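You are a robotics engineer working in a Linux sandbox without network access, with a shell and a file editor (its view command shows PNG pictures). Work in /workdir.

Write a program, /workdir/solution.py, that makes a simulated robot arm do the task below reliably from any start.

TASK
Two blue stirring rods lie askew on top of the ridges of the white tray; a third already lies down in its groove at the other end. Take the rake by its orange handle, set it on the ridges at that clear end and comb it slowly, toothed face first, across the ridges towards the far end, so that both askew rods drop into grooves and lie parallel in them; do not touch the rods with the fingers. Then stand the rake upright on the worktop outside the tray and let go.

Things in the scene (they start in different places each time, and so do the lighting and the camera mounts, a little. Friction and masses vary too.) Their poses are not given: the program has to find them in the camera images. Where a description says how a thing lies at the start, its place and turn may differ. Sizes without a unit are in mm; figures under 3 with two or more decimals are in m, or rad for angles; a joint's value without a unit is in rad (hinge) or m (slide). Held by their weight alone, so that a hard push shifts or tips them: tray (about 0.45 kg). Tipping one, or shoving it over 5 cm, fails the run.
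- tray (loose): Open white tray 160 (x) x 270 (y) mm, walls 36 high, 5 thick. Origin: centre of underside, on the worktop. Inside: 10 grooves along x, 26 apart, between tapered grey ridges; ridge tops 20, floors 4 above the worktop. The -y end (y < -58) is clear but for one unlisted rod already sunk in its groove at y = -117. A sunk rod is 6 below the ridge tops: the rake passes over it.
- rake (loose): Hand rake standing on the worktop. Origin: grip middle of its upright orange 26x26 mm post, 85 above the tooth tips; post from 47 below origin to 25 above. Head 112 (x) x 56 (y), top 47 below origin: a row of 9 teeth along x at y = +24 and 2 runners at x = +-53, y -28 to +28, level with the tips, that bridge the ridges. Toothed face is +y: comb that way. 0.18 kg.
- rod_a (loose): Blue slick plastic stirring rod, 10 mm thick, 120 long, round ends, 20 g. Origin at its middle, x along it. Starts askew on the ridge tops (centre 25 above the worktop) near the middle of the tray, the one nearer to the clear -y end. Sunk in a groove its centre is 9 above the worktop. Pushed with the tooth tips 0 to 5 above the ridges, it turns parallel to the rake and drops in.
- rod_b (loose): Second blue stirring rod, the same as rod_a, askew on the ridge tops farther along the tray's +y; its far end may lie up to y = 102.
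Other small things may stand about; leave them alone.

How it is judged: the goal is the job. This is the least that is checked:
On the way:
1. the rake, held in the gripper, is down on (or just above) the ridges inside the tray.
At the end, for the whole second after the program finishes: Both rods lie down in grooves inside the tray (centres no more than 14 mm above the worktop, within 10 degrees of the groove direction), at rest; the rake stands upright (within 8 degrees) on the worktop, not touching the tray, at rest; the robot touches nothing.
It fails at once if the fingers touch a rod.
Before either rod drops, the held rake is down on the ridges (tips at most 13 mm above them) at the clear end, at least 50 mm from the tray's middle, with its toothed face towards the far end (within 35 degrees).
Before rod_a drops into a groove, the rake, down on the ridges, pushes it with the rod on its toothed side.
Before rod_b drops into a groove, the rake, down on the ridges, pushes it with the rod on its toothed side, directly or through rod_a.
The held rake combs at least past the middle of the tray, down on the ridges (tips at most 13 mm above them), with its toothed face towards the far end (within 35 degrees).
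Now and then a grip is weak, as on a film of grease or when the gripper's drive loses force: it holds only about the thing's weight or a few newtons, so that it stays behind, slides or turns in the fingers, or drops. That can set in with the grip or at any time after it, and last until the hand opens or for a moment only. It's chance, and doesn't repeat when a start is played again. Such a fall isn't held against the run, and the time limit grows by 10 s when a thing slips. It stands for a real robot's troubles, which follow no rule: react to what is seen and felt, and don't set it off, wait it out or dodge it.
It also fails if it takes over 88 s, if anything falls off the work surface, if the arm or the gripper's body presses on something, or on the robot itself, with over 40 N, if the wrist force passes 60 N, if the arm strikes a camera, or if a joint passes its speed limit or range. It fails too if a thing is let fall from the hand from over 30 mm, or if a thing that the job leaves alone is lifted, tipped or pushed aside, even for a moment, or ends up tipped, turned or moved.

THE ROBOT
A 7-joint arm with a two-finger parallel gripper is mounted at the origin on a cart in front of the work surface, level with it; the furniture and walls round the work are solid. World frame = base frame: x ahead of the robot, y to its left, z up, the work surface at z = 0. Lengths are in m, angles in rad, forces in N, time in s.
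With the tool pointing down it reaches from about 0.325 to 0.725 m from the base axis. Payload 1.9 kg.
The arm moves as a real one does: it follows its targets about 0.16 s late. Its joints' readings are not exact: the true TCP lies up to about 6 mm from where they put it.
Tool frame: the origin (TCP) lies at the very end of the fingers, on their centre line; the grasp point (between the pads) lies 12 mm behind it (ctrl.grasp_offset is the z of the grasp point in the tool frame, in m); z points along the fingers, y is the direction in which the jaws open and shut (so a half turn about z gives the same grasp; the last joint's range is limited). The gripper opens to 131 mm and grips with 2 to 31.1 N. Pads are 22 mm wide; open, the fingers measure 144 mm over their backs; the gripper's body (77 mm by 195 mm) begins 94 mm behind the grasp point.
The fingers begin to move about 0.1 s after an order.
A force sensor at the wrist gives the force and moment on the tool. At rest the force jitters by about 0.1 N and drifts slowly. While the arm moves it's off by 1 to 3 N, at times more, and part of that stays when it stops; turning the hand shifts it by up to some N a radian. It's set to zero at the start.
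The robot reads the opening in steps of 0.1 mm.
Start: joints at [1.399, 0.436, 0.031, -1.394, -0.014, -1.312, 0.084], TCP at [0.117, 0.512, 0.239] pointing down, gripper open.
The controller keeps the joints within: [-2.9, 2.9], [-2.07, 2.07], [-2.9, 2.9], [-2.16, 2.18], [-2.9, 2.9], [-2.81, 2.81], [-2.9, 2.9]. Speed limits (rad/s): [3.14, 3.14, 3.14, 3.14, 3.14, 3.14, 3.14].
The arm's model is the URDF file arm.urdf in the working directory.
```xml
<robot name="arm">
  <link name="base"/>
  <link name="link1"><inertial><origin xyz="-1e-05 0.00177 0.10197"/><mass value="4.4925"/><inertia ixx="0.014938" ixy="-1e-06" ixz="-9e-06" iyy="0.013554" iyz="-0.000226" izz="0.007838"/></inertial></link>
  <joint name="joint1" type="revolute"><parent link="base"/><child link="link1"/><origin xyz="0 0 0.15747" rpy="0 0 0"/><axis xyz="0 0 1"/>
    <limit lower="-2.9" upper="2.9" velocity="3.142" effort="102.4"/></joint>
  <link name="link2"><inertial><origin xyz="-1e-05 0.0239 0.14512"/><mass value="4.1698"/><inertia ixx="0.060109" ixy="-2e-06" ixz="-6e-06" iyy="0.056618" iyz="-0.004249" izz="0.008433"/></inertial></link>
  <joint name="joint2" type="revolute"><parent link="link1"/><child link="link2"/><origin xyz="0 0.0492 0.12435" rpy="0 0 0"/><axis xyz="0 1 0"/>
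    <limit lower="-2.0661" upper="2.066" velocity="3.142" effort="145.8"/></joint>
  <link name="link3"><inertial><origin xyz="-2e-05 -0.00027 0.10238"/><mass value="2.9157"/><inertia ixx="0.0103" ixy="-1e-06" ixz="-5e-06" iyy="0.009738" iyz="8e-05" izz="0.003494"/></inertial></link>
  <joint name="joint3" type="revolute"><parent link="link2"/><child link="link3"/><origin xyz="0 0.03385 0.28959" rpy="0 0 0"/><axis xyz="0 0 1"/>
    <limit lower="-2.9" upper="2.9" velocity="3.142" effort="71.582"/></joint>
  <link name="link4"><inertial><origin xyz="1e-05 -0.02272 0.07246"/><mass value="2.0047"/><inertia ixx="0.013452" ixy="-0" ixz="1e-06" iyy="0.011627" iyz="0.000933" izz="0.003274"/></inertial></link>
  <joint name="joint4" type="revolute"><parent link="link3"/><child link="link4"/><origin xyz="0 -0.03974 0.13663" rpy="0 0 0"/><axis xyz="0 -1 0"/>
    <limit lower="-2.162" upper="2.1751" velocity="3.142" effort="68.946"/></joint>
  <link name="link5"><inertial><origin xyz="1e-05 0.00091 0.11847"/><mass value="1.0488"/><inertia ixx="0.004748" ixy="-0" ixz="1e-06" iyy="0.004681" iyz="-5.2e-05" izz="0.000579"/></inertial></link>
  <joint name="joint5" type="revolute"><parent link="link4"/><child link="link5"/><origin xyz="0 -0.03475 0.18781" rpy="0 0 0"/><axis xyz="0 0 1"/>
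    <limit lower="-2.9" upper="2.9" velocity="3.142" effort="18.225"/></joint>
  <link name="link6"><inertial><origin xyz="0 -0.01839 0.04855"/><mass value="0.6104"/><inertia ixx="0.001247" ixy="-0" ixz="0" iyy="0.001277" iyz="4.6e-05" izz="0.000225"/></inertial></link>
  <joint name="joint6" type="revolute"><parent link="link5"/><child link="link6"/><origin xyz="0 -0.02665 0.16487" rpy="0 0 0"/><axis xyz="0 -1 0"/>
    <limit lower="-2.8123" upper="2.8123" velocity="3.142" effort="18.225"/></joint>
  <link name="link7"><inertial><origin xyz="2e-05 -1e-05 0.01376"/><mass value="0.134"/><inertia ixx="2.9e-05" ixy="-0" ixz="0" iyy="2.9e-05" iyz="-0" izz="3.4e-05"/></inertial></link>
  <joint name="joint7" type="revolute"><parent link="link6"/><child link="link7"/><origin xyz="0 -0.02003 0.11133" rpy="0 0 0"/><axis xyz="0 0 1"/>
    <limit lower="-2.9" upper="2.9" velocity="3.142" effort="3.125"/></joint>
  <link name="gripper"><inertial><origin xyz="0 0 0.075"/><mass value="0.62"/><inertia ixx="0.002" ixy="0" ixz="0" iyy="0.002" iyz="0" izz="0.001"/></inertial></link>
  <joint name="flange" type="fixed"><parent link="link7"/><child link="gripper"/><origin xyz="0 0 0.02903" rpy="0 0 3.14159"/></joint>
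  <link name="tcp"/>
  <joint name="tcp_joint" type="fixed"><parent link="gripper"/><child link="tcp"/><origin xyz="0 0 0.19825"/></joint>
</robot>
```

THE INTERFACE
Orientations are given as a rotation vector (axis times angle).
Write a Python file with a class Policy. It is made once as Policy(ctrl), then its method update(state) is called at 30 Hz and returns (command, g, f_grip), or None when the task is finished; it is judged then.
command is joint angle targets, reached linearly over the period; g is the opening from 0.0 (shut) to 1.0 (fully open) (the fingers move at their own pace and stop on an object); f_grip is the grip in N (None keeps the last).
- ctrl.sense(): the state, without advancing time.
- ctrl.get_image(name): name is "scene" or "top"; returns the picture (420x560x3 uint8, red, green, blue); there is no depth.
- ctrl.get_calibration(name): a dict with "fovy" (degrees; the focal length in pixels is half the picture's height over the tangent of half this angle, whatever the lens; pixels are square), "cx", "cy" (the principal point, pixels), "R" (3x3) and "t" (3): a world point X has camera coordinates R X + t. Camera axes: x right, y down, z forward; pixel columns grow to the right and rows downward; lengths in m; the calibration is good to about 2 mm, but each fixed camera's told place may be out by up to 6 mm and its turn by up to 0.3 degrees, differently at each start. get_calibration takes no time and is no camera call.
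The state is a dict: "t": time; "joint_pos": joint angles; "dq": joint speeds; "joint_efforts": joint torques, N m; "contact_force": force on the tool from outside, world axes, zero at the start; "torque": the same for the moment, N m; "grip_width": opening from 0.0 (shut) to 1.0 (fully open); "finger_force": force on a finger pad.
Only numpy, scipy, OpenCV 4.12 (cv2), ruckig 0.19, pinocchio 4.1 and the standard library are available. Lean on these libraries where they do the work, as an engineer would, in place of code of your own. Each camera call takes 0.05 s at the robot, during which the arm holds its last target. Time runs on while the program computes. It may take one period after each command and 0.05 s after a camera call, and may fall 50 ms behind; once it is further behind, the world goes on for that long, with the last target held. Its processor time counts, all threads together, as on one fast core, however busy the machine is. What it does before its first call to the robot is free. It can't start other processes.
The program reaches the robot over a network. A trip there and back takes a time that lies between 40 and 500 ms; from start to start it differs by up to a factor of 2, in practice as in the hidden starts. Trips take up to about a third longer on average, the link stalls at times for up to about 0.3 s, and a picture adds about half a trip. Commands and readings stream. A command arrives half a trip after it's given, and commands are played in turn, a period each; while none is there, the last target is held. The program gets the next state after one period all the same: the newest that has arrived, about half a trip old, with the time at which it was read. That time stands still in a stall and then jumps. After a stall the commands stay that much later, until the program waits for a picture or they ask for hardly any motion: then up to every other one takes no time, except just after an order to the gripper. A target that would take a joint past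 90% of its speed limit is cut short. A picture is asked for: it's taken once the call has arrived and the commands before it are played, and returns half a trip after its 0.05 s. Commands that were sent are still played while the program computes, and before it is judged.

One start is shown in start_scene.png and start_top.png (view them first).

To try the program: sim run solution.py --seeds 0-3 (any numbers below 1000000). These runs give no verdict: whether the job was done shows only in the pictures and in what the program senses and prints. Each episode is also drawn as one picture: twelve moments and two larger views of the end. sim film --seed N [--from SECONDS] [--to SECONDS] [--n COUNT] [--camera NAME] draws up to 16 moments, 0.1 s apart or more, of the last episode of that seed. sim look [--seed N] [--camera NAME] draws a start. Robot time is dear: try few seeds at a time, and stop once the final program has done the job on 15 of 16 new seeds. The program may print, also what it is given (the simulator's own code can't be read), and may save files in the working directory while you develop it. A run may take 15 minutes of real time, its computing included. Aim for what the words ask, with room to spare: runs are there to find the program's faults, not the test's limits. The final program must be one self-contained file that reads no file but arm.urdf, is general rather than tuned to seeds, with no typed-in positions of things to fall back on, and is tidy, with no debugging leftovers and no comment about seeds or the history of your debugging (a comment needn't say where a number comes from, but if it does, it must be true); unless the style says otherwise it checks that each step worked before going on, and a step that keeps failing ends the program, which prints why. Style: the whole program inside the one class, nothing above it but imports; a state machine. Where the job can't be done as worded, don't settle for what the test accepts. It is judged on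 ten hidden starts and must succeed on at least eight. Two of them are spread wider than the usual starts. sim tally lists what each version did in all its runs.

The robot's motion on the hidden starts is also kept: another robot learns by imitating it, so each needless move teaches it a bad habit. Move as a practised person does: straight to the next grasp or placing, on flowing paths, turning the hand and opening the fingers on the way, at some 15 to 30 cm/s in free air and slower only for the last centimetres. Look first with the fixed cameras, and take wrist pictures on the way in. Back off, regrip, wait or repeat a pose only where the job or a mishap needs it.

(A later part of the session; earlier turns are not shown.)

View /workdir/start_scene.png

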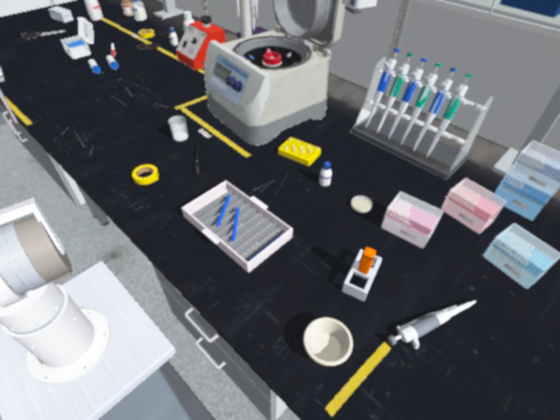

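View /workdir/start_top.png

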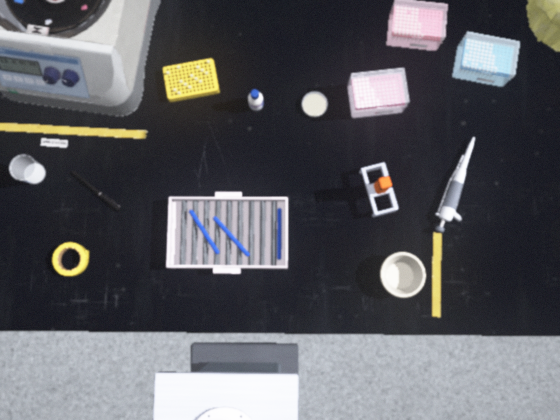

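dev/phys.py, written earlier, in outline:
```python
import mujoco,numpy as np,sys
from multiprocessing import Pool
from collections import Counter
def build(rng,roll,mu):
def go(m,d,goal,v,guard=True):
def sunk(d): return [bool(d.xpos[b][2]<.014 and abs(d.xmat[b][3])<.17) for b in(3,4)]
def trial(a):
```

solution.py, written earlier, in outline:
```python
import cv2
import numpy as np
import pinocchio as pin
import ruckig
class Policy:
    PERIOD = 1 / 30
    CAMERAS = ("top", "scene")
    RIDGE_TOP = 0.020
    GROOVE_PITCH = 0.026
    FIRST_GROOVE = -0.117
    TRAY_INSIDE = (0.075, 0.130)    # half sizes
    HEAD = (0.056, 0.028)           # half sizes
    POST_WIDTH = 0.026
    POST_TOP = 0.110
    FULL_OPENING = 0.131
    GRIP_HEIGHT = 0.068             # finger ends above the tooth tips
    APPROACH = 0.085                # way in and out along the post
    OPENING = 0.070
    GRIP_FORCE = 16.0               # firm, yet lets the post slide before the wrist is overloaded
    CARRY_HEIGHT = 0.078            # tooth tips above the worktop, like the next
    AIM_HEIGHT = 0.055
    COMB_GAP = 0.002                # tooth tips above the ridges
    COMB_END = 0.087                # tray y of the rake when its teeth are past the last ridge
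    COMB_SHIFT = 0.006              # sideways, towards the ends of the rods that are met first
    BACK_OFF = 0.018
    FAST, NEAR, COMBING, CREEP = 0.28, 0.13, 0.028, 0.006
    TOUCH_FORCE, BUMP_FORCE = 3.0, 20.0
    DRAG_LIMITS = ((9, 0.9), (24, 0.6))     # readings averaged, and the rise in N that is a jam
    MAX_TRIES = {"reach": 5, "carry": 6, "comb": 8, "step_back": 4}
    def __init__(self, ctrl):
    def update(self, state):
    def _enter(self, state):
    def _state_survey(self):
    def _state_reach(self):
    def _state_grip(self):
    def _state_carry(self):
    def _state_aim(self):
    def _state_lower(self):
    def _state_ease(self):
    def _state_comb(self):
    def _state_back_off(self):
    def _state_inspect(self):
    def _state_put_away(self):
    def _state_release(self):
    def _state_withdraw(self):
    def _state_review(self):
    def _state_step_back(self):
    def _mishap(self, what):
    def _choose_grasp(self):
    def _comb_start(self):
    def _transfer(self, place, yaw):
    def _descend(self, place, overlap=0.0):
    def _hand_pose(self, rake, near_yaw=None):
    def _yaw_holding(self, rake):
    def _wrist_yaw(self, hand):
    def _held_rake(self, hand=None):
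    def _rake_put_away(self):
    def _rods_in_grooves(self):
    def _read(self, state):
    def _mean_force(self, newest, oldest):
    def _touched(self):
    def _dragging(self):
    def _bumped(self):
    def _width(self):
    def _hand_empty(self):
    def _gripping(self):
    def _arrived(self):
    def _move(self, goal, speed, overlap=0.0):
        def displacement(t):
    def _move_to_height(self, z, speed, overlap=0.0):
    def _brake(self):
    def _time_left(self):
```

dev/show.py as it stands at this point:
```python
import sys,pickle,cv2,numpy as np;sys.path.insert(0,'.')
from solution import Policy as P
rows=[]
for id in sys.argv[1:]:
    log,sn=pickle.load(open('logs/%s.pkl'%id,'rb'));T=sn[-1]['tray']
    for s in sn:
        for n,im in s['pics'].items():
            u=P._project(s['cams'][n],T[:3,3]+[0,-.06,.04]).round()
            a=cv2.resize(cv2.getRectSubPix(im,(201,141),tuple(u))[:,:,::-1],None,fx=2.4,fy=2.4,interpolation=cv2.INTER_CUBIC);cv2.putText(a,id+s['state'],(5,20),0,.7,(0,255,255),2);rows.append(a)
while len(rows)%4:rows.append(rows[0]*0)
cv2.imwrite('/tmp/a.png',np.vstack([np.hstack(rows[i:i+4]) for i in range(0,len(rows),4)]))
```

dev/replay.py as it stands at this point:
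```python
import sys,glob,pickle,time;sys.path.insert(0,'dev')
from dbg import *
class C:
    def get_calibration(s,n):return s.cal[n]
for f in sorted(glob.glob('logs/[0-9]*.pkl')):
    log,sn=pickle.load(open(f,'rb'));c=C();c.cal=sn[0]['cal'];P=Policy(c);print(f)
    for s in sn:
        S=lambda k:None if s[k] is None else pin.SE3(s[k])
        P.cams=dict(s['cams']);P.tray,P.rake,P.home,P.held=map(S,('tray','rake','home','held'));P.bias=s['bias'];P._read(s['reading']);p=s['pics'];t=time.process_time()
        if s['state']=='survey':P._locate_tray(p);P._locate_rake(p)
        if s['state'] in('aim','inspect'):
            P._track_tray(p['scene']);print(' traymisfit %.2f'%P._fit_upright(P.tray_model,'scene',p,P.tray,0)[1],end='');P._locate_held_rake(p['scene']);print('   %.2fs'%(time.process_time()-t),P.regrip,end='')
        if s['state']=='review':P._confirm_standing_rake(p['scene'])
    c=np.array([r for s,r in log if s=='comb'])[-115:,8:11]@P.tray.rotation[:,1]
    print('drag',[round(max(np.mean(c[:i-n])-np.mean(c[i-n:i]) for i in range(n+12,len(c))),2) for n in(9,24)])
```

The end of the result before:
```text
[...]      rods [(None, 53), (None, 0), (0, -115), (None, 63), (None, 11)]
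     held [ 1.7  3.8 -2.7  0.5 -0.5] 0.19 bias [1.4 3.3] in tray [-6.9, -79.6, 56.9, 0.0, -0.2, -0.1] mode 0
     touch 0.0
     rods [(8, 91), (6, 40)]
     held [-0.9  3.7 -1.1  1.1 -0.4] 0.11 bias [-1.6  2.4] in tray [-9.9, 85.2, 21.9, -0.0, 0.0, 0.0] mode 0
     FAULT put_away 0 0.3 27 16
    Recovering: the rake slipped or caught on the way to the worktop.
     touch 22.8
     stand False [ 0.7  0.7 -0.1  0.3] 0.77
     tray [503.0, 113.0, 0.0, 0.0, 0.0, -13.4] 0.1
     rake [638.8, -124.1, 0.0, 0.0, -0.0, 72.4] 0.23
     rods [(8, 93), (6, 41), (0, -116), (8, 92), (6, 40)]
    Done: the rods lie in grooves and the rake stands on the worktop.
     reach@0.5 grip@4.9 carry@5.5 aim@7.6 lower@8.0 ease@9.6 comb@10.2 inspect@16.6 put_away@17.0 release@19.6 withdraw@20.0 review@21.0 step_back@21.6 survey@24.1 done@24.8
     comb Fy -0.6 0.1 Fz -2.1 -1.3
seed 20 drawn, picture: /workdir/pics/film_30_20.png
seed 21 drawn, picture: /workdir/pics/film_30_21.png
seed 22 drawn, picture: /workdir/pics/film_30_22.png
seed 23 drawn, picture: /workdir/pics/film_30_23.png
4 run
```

```bash
cd /workdir; python3 - <<'E'
import pickle,numpy as np,cv2,glob,sys
sys.path.insert(0,'.')
from solution import *
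P=Policy
class C:
    def get_calibration(s,n):return s.cal[n]
log,sn=pickle.load(open('logs/453_-7.pkl','rb'));o=[]
S=[s for s in sn if s['state']=='survey']
for s,n in((S[1],'scene'),(S[1],'top'),(S[2],'top')):
    u=P._project(s['cams'][n],s['tray'][:3,3]+[0,-.02,.02]).round()
    o.append(cv2.resize(cv2.getRectSubPix(s['pics'][n],(111,91),tuple(u))[:,:,::-1],None,fx=6,fy=6,interpolation=cv2.INTER_CUBIC))
cv2.imwrite('/tmp/a.png',np.hstack(o))
for f in sorted(glob.glob('logs/[0-9]*.pkl')):
    log,sn=pickle.load(open(f,'rb'));c=C();c.cal=sn[0]['cal'];p=P(c);s=sn[-1]
    if 'top' not in s['pics']: s=[s for s in sn if 'top' in s['pics']][-1]
    p.cams=s['cams'];p.tray=pin.SE3(s['tray']);print(f,end=' ')
    for n in s['pics']:
        p._locate_rods({n:s['pics'][n]});print(n,[(g,round(np.sqrt(12*np.linalg.eigvalsh(np.cov(q.T))[0])*1e3,1),int(np.ptp(q[:,0])*1e3)) for g,q in p.rods].__repr__().replace('np.float64',''),end=' ')
    print()
E
```

View /tmp/a.png

```text
logs/453_-7.pkl top [(0, (10.5), 113), (6, (21.6), 121)] scene [(6, (25.1), 116), (0, (8.8), 117)] 
logs/467_22.pkl top [(9, (11.0), 115), (0, (10.0), 115)] scene [(9, (15.2), 108), (0, (5.3), 108)] 
logs/494_84.pkl top [(5, (11.1), 112), (9, (11.0), 80)] scene [(9, (17.7), 105), (5, (17.8), 119)] 
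logs/495_36.pkl top [(9, (10.9), 115), (0, (10.1), 115)] scene [(9, (16.2), 109), (5, (15.0), 118)] 
logs/502_112.pkl top [(8, (11.0), 116), (6, (10.9), 115), (0, (11.6), 118)] scene [(8, (16.1), 111), (6, (16.6), 110)] 
logs/511_13.pkl top [(9, (10.4), 114), (6, (13.0), 116), (0, (11.7), 117)] scene [(9, (15.0), 106), (6, (17.8), 111)] 
logs/540_36.pkl top [(9, (10.5), 115), (5, (10.3), 114), (0, (10.1), 115)] scene [(9, (15.2), 107), (5, (13.1), 111)] 
logs/554_15.pkl top [(9, (9.5), 113), (4, (12.2), 117), (0, (9.9), 116)] scene [(9, (14.5), 103), (4, (17.1), 120)] 
logs/557_24.pkl top [(0, (10.1), 116), (6, (11.3), 118), (9, (10.5), 113)] scene [(9, (13.9), 100), (6, (10.7), 107)] 
logs/559_8.pkl top [(0, (8.4), 114), (6, (10.4), 114), (7, (10.1), 113)] scene [(7, (13.3), 101), (6, (13.7), 109), (0, (8.3), 103)] 
logs/607_53.pkl top [(0, (9.2), 113), (6, (10.8), 113), (5, (11.2), 112)] scene [(0, (5.0), 52)] 
logs/610_89.pkl top [(8, (11.3), 116), (5, (10.4), 116), (0, (11.2), 117)] scene [(8, (15.2), 109), (5, (13.6), 117)] 
logs/626_44.pkl top [(8, (10.3), 113), (7, (9.9), 113), (0, (9.8), 66)] scene [(8, (14.0), 103), (7, (10.0), 99)] 
logs/648_96.pkl top [(0, (10.6), 115), (6, (10.7), 116), (5, (11.4), 115)] scene [(6, (15.4), 111), (5, (14.7), 99)] 
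logs/653_37.pkl top [(0, (10.1), 114), (6, (10.3), 114), (8, (11.6), 111)] scene [(8, (16.2), 100), (6, (15.3), 104), (0, (3.5), 58)]
```

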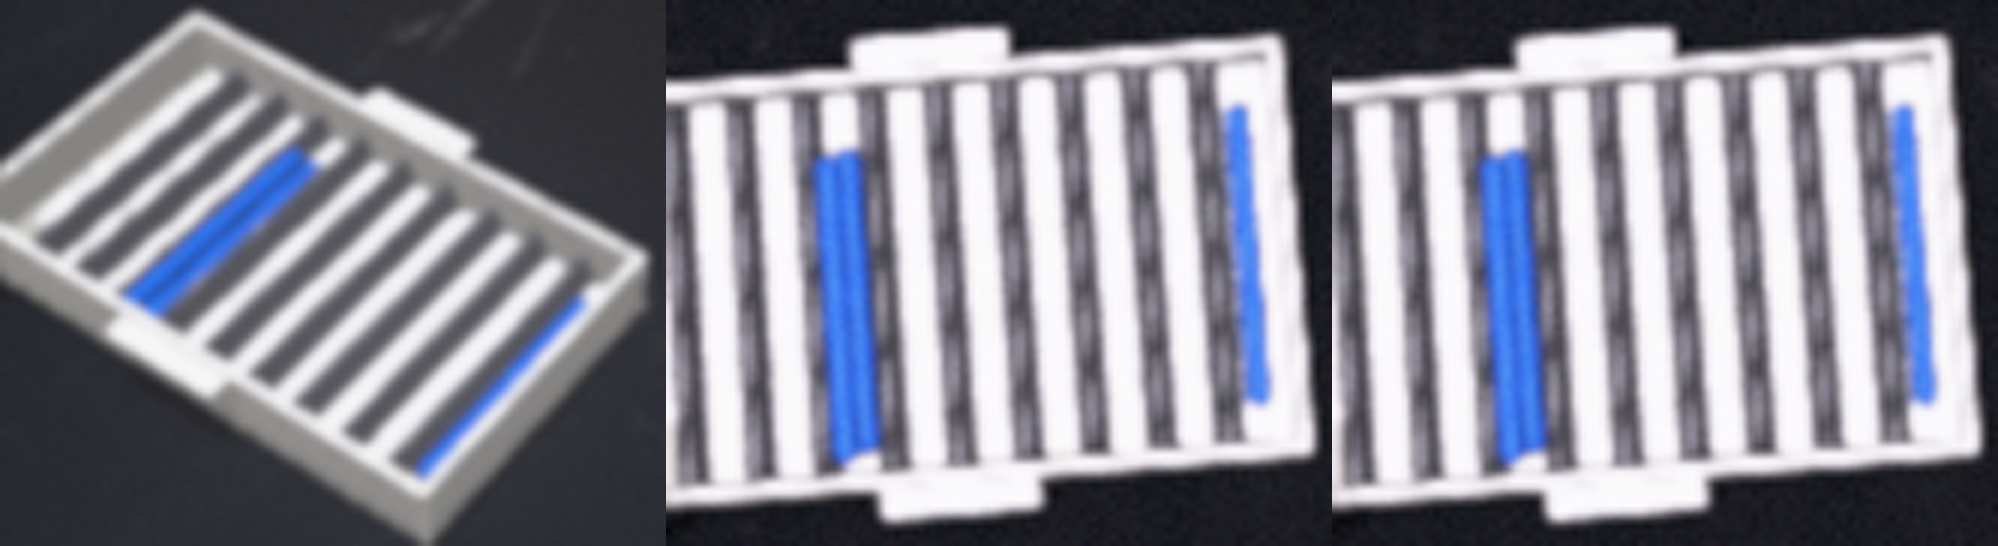

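```bash
cd /workdir; python3 - <<'E'
import pickle,numpy as np,cv2,glob,sys
sys.path.insert(0,'.')
from solution import *
np.set_printoptions(suppress=True,linewidth=220,precision=0)
class C:
    def get_calibration(s,n):return s.cal[n]
def prof(p,n,im,z,ys,f,xs):
    X=np.stack(np.broadcast_arrays(xs[None],ys[:,None],z),-1);u=p._project(p.cams[n]@p.tray.homogeneous,X).astype(np.float32)
    return cv2.remap(f(im.astype(np.float32)),u,None,cv2.INTER_CUBIC).mean(1)
for f in sorted(glob.glob('logs/[0-9]*.pkl')):
    log,sn=pickle.load(open(f,'rb'));c=C();c.cal=sn[0]['cal'];p=Policy(c);s=[s for s in sn if 'top' in s['pics']][-1]
    p.cams=s['cams'];p.tray=pin.SE3(s['tray']);R={}
    for n in s['pics']:
        p._locate_rods({n:s['pics'][n]});R[n]={g:q for g,q in p.rods}
    for g in set(R['top'])&set(R['scene'])-{0,9}:
        y0=R['top'][g][:,1].mean();ys=y0+np.arange(-.02,.02,.00025);e={}
        for n in R:
            v=prof(p,n,s['pics'][n],.009,ys,lambda a:a[...,2]-a[...,0],np.linspace(-.04,.025,40));i=np.where(v>(v.max()+np.median(v[[0,-1]]))/2)[0];e[n]=ys[i[0]],ys[i[-1]]
        k={n:(lambda E:(y0-E[1])/E[2])(p._eye(p.cams[n]@p.tray.homogeneous)) for n in R}
        c={n:e[n][1]-.005*np.hypot(1,k[n]) for n in R};dz=(c['scene']-c['top'])/(k['scene']-k['top'])
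        print(f,g,'top edges %.1f %.1f'%tuple(1e3*(np.array(e['top'])-dz*k['top']+.117-.026*g)),'z of far rod %.1f'%(9+dz*1e3))
E
```

```text
logs/453_-7.pkl 6 top edges -7.8 10.7 z of far rod 15.8
logs/494_84.pkl 5 top edges -0.9 7.6 z of far rod 10.7
logs/502_112.pkl 8 top edges -0.8 7.5 z of far rod 11.5
logs/502_112.pkl 6 top edges -0.7 7.8 z of far rod 10.6
logs/511_13.pkl 6 top edges -3.6 5.9 z of far rod 10.9
logs/540_36.pkl 5 top edges -7.2 0.8 z of far rod 13.7
logs/554_15.pkl 4 top edges -2.0 7.3 z of far rod 8.9
logs/557_24.pkl 6 top edges -7.6 0.6 z of far rod 13.6
logs/559_8.pkl 6 top edges -6.5 1.3 z of far rod 12.7
logs/559_8.pkl 7 top edges -6.9 -0.1 z of far rod 12.4
logs/610_89.pkl 8 top edges -5.7 2.8 z of far rod 14.8
logs/610_89.pkl 5 top edges -7.6 0.9 z of far rod 13.9
logs/626_44.pkl 8 top edges -6.0 2.5 z of far rod 10.8
logs/626_44.pkl 7 top edges -11.8 -3.6 z of far rod 14.4
logs/648_96.pkl 5 top edges -7.1 1.7 z of far rod 12.3
logs/648_96.pkl 6 top edges -0.5 7.7 z of far rod 9.6
logs/653_37.pkl 8 top edges -5.3 3.2 z of far rod 11.9
logs/653_37.pkl 6 top edges -6.7 1.8 z of far rod 12.7
```

```bash
cd /workdir; cat > dev/cases.py <<'E'
import pickle,numpy as np,sys
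sys.path.insert(0,'.')
from solution import *
class C:
    def get_calibration(s,n):return s.cal[n]
obs=[('648_96',.04,-.001,5,6),('554_15',.04,-.002,4,9),('607_53',.04,0,5,6),('495_36',.04,-.002,5,9),('653_37',.04,-.001,7,9),('467_22',.04,-.002,5,9),('540_36',.04,-.001,5,9),('494_84',.04,-.002,5,9),
('653_37',.028,-.008,6,8),('559_8',.028,-.007,6,7),('626_44',.028,-.006,7,8),('511_13',.028,-.007,6,9),('557_24',.028,-.006,6,9),('610_89',.028,-.007,5,8),('453_-7',.028,-.008,6,6),('502_112',.028,-.008,6,8)]
out=[]
for id,*o in obs:
    log,sn=pickle.load(open('logs/%s.pkl'%id,'rb'));c=C();c.cal=sn[0]['cal'];p=Policy(c);pics=sn[0]['pics'];p._locate_tray(pics);p._locate_rods({'top':pics['top']});r=[]
    E=p._eye(p.cams['top']@p.tray.homogeneous)
    for g,q in p.rods:
        if g is None:
            q=q+(E[:2]-q)*.012/E[2];a=np.linalg.eigh(np.cov(q.T))[1][:,1];r.append([q[:,1].mean()*1e3,q[:,0].mean()*1e3,np.degrees(np.arctan(a[1]/a[0]))])
    out.append(np.r_[np.ravel(sorted(r)),o]);print(id,np.round(out[-1],3).tolist())
np.save('dev/cases.npy',out)
E
python3 dev/cases.py
cat > dev/phys2.py <<'E'
import mujoco,numpy as np,sys,pickle
from multiprocessing import Pool
from phys import go,sunk
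CASES=np.load('/workdir/dev/cases.npy')
def build(r,P):
    box=lambda x0,x1,y0,y1,z0,z1,e='':'<geom type="box" pos="%g %g %g" size="%g %g %g" '%tuple(np.array([x0+x1,y0+y1,z0+z1,x1-x0,y1-y0,z1-z0])/2e3)+e+'/>'
    v=' '.join('%g %g %g'%(x,s*w,z) for x in(-.075,.075) for s in(-1,1) for w,z in(((.0045-.375*P['top'])/.625,.004),(P['top'],.02)))
    rod=lambda y,x,a:f'<body pos="{x/1e3} {y/1e3} .025" euler="0 0 {a}"><freejoint/><geom type="capsule" fromto="-.055 0 0 .055 0 0" size=".005" mass=".02" condim="{P["dim"]}" friction="{P["mu"]} {P["tor"]} {P["roll"]}"/></body>'
    e=f'friction="{P["mu"]*P["rk"]} 0 0"'
    teeth=box(-50,50,21,P['plate'],0,26,e) if P['plate'] else ''.join(box(x-2.5,x+2.5,21.5,26.5,0,26,e) for x in range(-44,45,11))
    xml=f'''<mujoco><option timestep=".002" cone="elliptic" impratio="{P['imp']}" integrator="implicitfast"/><default><geom friction="{P['mu']*P['tr']} 0 0" solref="{P['ref']} 1"/></default><asset><mesh name="r" vertex="{v}"/></asset><worldbody>
<body><joint type="slide" axis="0 1 0" frictionloss="1.7" solimpfriction=".999 .999 .001"/><inertial pos="0 0 0" mass=".45" diaginertia=".01 .01 .01"/>{box(-80,80,-135,135,-5,4)+box(-80,-75,-135,135,0,36)+box(75,80,-135,135,0,36)+box(-80,80,130,135,0,36)+box(-80,80,-135,-130,0,36)}{''.join(f'<geom type="mesh" mesh="r" pos="0 {y/1e3} 0"/>' for y in range(-104,105,26))}</body>
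<body gravcomp="1"><joint name="x" type="slide" axis="1 0 0"/><joint name="y" type="slide" axis="0 1 0"/><joint name="z" type="slide" axis="0 0 1"/><joint name="w" axis="0 0 1" armature=".05"/><inertial pos="0 0 0" mass="3" diaginertia=".01 .01 .01"/>
{teeth+box(-56,56,18,28,26,38,e)+box(50,56,-28,28,0,38,e)+box(-56,-50,-28,28,0,38,e)}</body>
{rod(*r[:3])+rod(*r[3:6])}</worldbody><actuator>{''.join(f'<position joint="{j}" kp="5000" kv="250"/>' for j in 'xyz')}<position joint="w" kp="200" kv="6"/></actuator></mujoco>'''
    m=mujoco.MjModel.from_xml_string(xml);return m,mujoco.MjData(m)
def trial(a):
    s,P,r,v,x,gap,yaw=a;g=np.random.default_rng(s);P=dict(P,mu=P['mu']*g.uniform(.8,1.2));m,d=build(r[:6]+g.normal(0,.8,6),P)
    x+=g.normal(0,.002);z=.02+gap+g.uniform(-.0003,.0008);d.ctrl[:]=d.qpos[1:5]=[x,-.085,z,yaw];mujoco.mj_step(m,d,50);jam=0
    while jam<3 and not go(m,d,[x,d.qpos[0]+.087-abs(yaw)*.05,z+(.002 if jam else 0),yaw],v):
        jam+=1;go(m,d,d.ctrl+[0,-.018,0,0],.06,False);mujoco.mj_step(m,d,300)
    go(m,d,d.ctrl+[0,0,.06,0],.15,False);mujoco.mj_step(m,d,200)
    A,B=[round((d.xpos[b][1]-d.qpos[0]+.117)/.026) for b in(3,4)]
    return jam,all(sunk(d)) and (A!=B or A==9),A,B
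if __name__=='__main__':
  g=np.random.default_rng(0);res=[];lu=lambda a,b:float('%.2g'%np.exp(g.uniform(np.log(a),np.log(b))))
  with Pool(4) as p:
    for k in range(110):
        P=dict(mu=lu(.1,.45),rk=float(g.choice([1,1,2])),tr=float(g.choice([1,1,1.6])),roll=lu(2e-5,4e-4),tor=lu(2e-4,5e-3),dim=int(g.choice([3,4,6,6,6])),top=lu(.0008,.0025),plate=int(g.choice([0,27,28])),imp=int(g.choice([1,10])),ref=lu(.004,.015))
        R=np.array(p.map(trial,[(100*i+j,P,c,c[6],c[7],.002,0) for i,c in enumerate(CASES) for j in range(4)])).reshape(len(CASES),4,4)
        da=R[...,2]-CASES[:,None,8];db=R[...,3]-CASES[:,None,9]
        sc=np.log((.02+np.exp(-1.5*abs(da))).mean(1)).sum()+np.log((.02+np.exp(-1.5*abs(db))).mean(1)).sum()-20*abs((R[...,0]>0).mean()-.12)
        res.append((sc,k,P,(R[...,0]>0).mean(),1-R[...,1].mean(),R[:8,:,2:].mean((0,1)).round(1),R[8:,:,2:].mean((0,1)).round(1)))
  res.sort(reverse=True);pickle.dump(res,open('/workdir/dev/res.pkl','wb'))
  for r in res[:12]:print(*r)
E
time python3 dev/phys2.py
```

```text
648_96 [-5.796, -2.841, 34.433, 44.738, 0.946, 36.129, 0.04, -0.001, 5.0, 6.0]
554_15 [-2.607, 2.161, 29.661, 51.846, -5.587, 31.041, 0.04, -0.002, 4.0, 9.0]
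607_53 [-6.068, -6.215, 31.248, 45.189, 4.914, 35.702, 0.04, 0.0, 5.0, 6.0]
495_36 [-7.19, 2.525, 31.331, 49.996, 7.115, 35.301, 0.04, -0.002, 5.0, 9.0]
653_37 [-8.858, 1.584, 41.735, 54.831, -6.152, 41.873, 0.04, -0.001, 7.0, 9.0]
467_22 [-4.515, 9.209, 33.146, 45.555, 3.181, 40.42, 0.04, -0.002, 5.0, 9.0]
540_36 [-6.156, -2.868, 33.08, 47.092, -1.441, 35.6, 0.04, -0.001, 5.0, 9.0]
494_84 [-6.961, 8.126, 29.71, 47.707, -2.764, 39.976, 0.04, -0.002, 5.0, 9.0]
653_37 [-8.858, 1.584, 41.735, 54.831, -6.152, 41.873, 0.028, -0.008, 6.0, 8.0]
559_8 [-1.272, 3.237, 41.395, 49.945, -9.308, 29.778, 0.028, -0.007, 6.0, 7.0]
626_44 [-10.381, 0.336, 40.807, 54.88, -1.979, 33.498, 0.028, -0.006, 7.0, 8.0]
511_13 [-1.374, -7.61, 30.597, 51.056, 8.689, 35.858, 0.028, -0.007, 6.0, 9.0]
557_24 [-11.441, -1.922, 43.036, 49.697, 4.139, 32.337, 0.028, -0.006, 6.0, 9.0]
610_89 [-0.012, 1.914, 30.225, 52.912, 8.909, 38.181, 0.028, -0.007, 5.0, 8.0]
453_-7 [-0.669, -1.389, 40.131, 50.691, -9.275, 29.358, 0.028, -0.008, 6.0, 6.0]
502_112 [-1.46, 2.558, 31.674, 50.602, 4.694, 33.514, 0.028, -0.008, 6.0, 8.0]
-19.43028558941934 109 {'mu': 0.19, 'rk': 1.0, 'tr': 1.0, 'roll': 0.00011, 'tor': 0.00078, 'dim': 6, 'top': 0.0011, 'plate': 0, 'imp': 10, 'ref': 0.0094} 0.015625 0.046875 [5.5 8.4] [6.  8.2]
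-20.027692067965212 64 {'mu': 0.17, 'rk': 2.0, 'tr': 1.0, 'roll': 9.7e-05, 'tor': 0.00063, 'dim': 6, 'top': 0.0017, 'plate': 27, 'imp': 10, 'ref': 0.0067} 0.0 0.0 [5.6 8.4] [5.8 8.2]
-22.12730260844044 2 {'mu': 0.13, 'rk': 1.0, 'tr': 1.6, 'roll': 0.0001, 'tor': 0.00052, 'dim': 6, 'top': 0.00083, 'plate': 27, 'imp': 1, 'ref': 0.0097} 0.09375 0.03125 [5.8 8.7] [6.3 8.4]
-22.98920445942484 52 {'mu': 0.35, 'rk': 2.0, 'tr': 1.6, 'roll': 0.00016, 'tor': 0.0038, 'dim': 6, 'top': 0.00098, 'plate': 28, 'imp': 10, 'ref': 0.0045} 0.15625 0.0 [5.2 8.3] [5.5 7.9]
-23.89276136939506 55 {'mu': 0.24, 'rk': 2.0, 'tr': 1.6, 'roll': 0.00025, 'tor': 0.0024, 'dim': 6, 'top': 0.0022, 'plate': 27, 'imp': 10, 'ref': 0.0064} 0.0625 0.0 [5.3 8.3] [5.6 7.8]
-25.47859988078052 1 {'mu': 0.23, 'rk': 1.0, 'tr': 1.0, 'roll': 0.00023, 'tor': 0.0002, 'dim': 6, 'top': 0.0021, 'plate': 27, 'imp': 1, 'ref': 0.01} 0.03125 0.0 [5.1 8.2] [5.6 7.7]
-26.013661359542716 77 {'mu': 0.18, 'rk': 2.0, 'tr': 1.0, 'roll': 0.00015, 'tor': 0.0017, 'dim': 6, 'top': 0.00088, 'plate': 27, 'imp': 10, 'ref': 0.011} 0.0 0.0 [5.1 7.8] [5.6 7.7]
-26.132938856690892 80 {'mu': 0.1, 'rk': 1.0, 'tr': 1.6, 'roll': 0.00015, 'tor': 0.0017, 'dim': 6, 'top': 0.0016, 'plate': 28, 'imp': 1, 'ref': 0.0097} 0.0 0.015625 [5.6 8.3] [5.8 8.1]
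-26.201451450292474 79 {'mu': 0.2, 'rk': 1.0, 'tr': 1.0, 'roll': 8.6e-05, 'tor': 0.002, 'dim': 6, 'top': 0.0011, 'plate': 0, 'imp': 10, 'ref': 0.0057} 0.046875 0.0625 [5.8 8.5] [6.1 8.3]
-26.439179717068605 11 {'mu': 0.33, 'rk': 1.0, 'tr': 1.0, 'roll': 0.00018, 'tor': 0.002, 'dim': 6, 'top': 0.0023, 'plate': 0, 'imp': 1, 'ref': 0.01} 0.015625 0.0 [5.6 8.6] [5.8 8.2]
-26.45043566156303 4 {'mu': 0.28, 'rk': 2.0, 'tr': 1.0, 'roll': 3e-05, 'tor': 0.002, 'dim': 6, 'top': 0.0011, 'plate': 27, 'imp': 1, 'ref': 0.013} 0.03125 0.015625 [5.8 8.8] [5.9 8.3]
-26.65990963489588 15 {'mu': 0.1, 'rk': 1.0, 'tr': 1.0, 'roll': 9.3e-05, 'tor': 0.004, 'dim': 6, 'top': 0.00086, 'plate': 27, 'imp': 10, 'ref': 0.0044} 0.0 0.015625 [5.9 8.4] [5.8 8. ]

real	5m3.968s
user	19m35.711s
sys	0m0.795s
```

```bash
cd /workdir; cat > dev/sw2.py <<'E'
from phys2 import *
res=pickle.load(open('/workdir/dev/res.pkl','rb'))[:10]
def t(a):
    s=a[0];g=np.random.default_rng(s);r=CASES[s%16].copy()
    r[:6]+=g.normal(0,[1,2,1.5,1,2,1.5]);return trial((s,res[g.integers(10)][2],r,*a[1:]))
if __name__=='__main__':
  with Pool(4) as p:
    for a in eval(sys.argv[1]):
        R=np.array(p.map(t,[(s,*a) for s in range(int(sys.argv[2]))],8));print(a,'jam',(R[:,0]>0).sum(),'multi',(R[:,0]>1).sum(),'bad',(R[:,1]==0).sum(),'same',((R[:,2]==R[:,3])&(R[:,2]<9)).sum(),np.bincount(np.where(R[:,1]==0)[0]%16,minlength=16),flush=True)
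E
time python3 dev/sw2.py "[(v,x,.002,0) for v in(.018,.028,.045) for x in(-.01,-.006,-.002,.002)]+[(.028,x,.002,w) for x in(-.007,-.002) for w in(-.14,-.07,.07)]" 480
```

```text
(0.018, -0.01, 0.002, 0) jam 3 multi 0 bad 9 same 9 [0 1 0 0 0 0 0 0 0 5 0 0 0 0 3 0]
(0.018, -0.006, 0.002, 0) jam 10 multi 1 bad 18 same 18 [1 4 0 0 0 0 1 0 0 5 1 0 0 0 6 0]
(0.018, -0.002, 0.002, 0) jam 23 multi 1 bad 32 same 31 [ 0  2  1  0  2  0  0  0  1 10  4  0  2  0 10  0]
(0.018, 0.002, 0.002, 0) jam 32 multi 11 bad 38 same 34 [1 2 2 0 3 1 2 0 2 8 5 1 2 0 9 0]
(0.028, -0.01, 0.002, 0) jam 7 multi 0 bad 6 same 6 [0 1 0 0 0 0 0 0 0 2 0 0 0 0 3 0]
(0.028, -0.006, 0.002, 0) jam 14 multi 1 bad 18 same 18 [0 3 0 0 0 0 1 0 1 6 1 0 0 0 6 0]
(0.028, -0.002, 0.002, 0) jam 21 multi 2 bad 31 same 29 [ 2  3  0  0  1  0  0  0  0 10  3  1  0  0 11  0]
(0.028, 0.002, 0.002, 0) jam 36 multi 15 bad 42 same 38 [3 3 1 0 4 1 2 0 3 7 4 2 3 0 9 0]
(0.045, -0.01, 0.002, 0) jam 9 multi 1 bad 11 same 11 [0 2 0 0 0 0 0 0 0 4 0 0 0 0 5 0]
(0.045, -0.006, 0.002, 0) jam 16 multi 3 bad 18 same 17 [0 3 0 0 1 0 0 0 1 6 1 0 0 0 6 0]
(0.045, -0.002, 0.002, 0) jam 29 multi 5 bad 33 same 31 [ 0  4  0  0  2  0  0  0  2 14  2  1  0  0  8  0]
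(0.045, 0.002, 0.002, 0) jam 32 multi 12 bad 32 same 27 [2 1 0 0 4 1 1 0 3 8 1 2 3 0 6 0]
(0.028, -0.007, 0.002, -0.14) jam 12 multi 1 bad 29 same 29 [0 3 0 0 5 0 1 0 2 9 1 0 1 0 7 0]
(0.028, -0.007, 0.002, -0.07) jam 21 multi 1 bad 23 same 23 [1 3 0 0 0 0 1 0 1 6 1 0 0 2 8 0]
(0.028, -0.007, 0.002, 0.07) jam 67 multi 1 bad 13 same 12 [0 1 0 0 0 1 0 0 0 6 0 0 0 0 5 0]
(0.028, -0.002, 0.002, -0.14) jam 37 multi 10 bad 27 same 23 [2 2 1 0 2 1 2 0 1 4 2 2 0 0 8 0]
(0.028, -0.002, 0.002, -0.07) jam 22 multi 4 bad 29 same 28 [ 2  1  0  0  3  0  0  0  1 10  3  0  1  0  8  0]
(0.028, -0.002, 0.002, 0.07) jam 67 multi 4 bad 41 same 35 [ 2  1  0  0  4  1  2  0  0 12  1  3  1  0 14  0]

real	6m35.093s
user	25m14.767s
sys	0m0.910s
```

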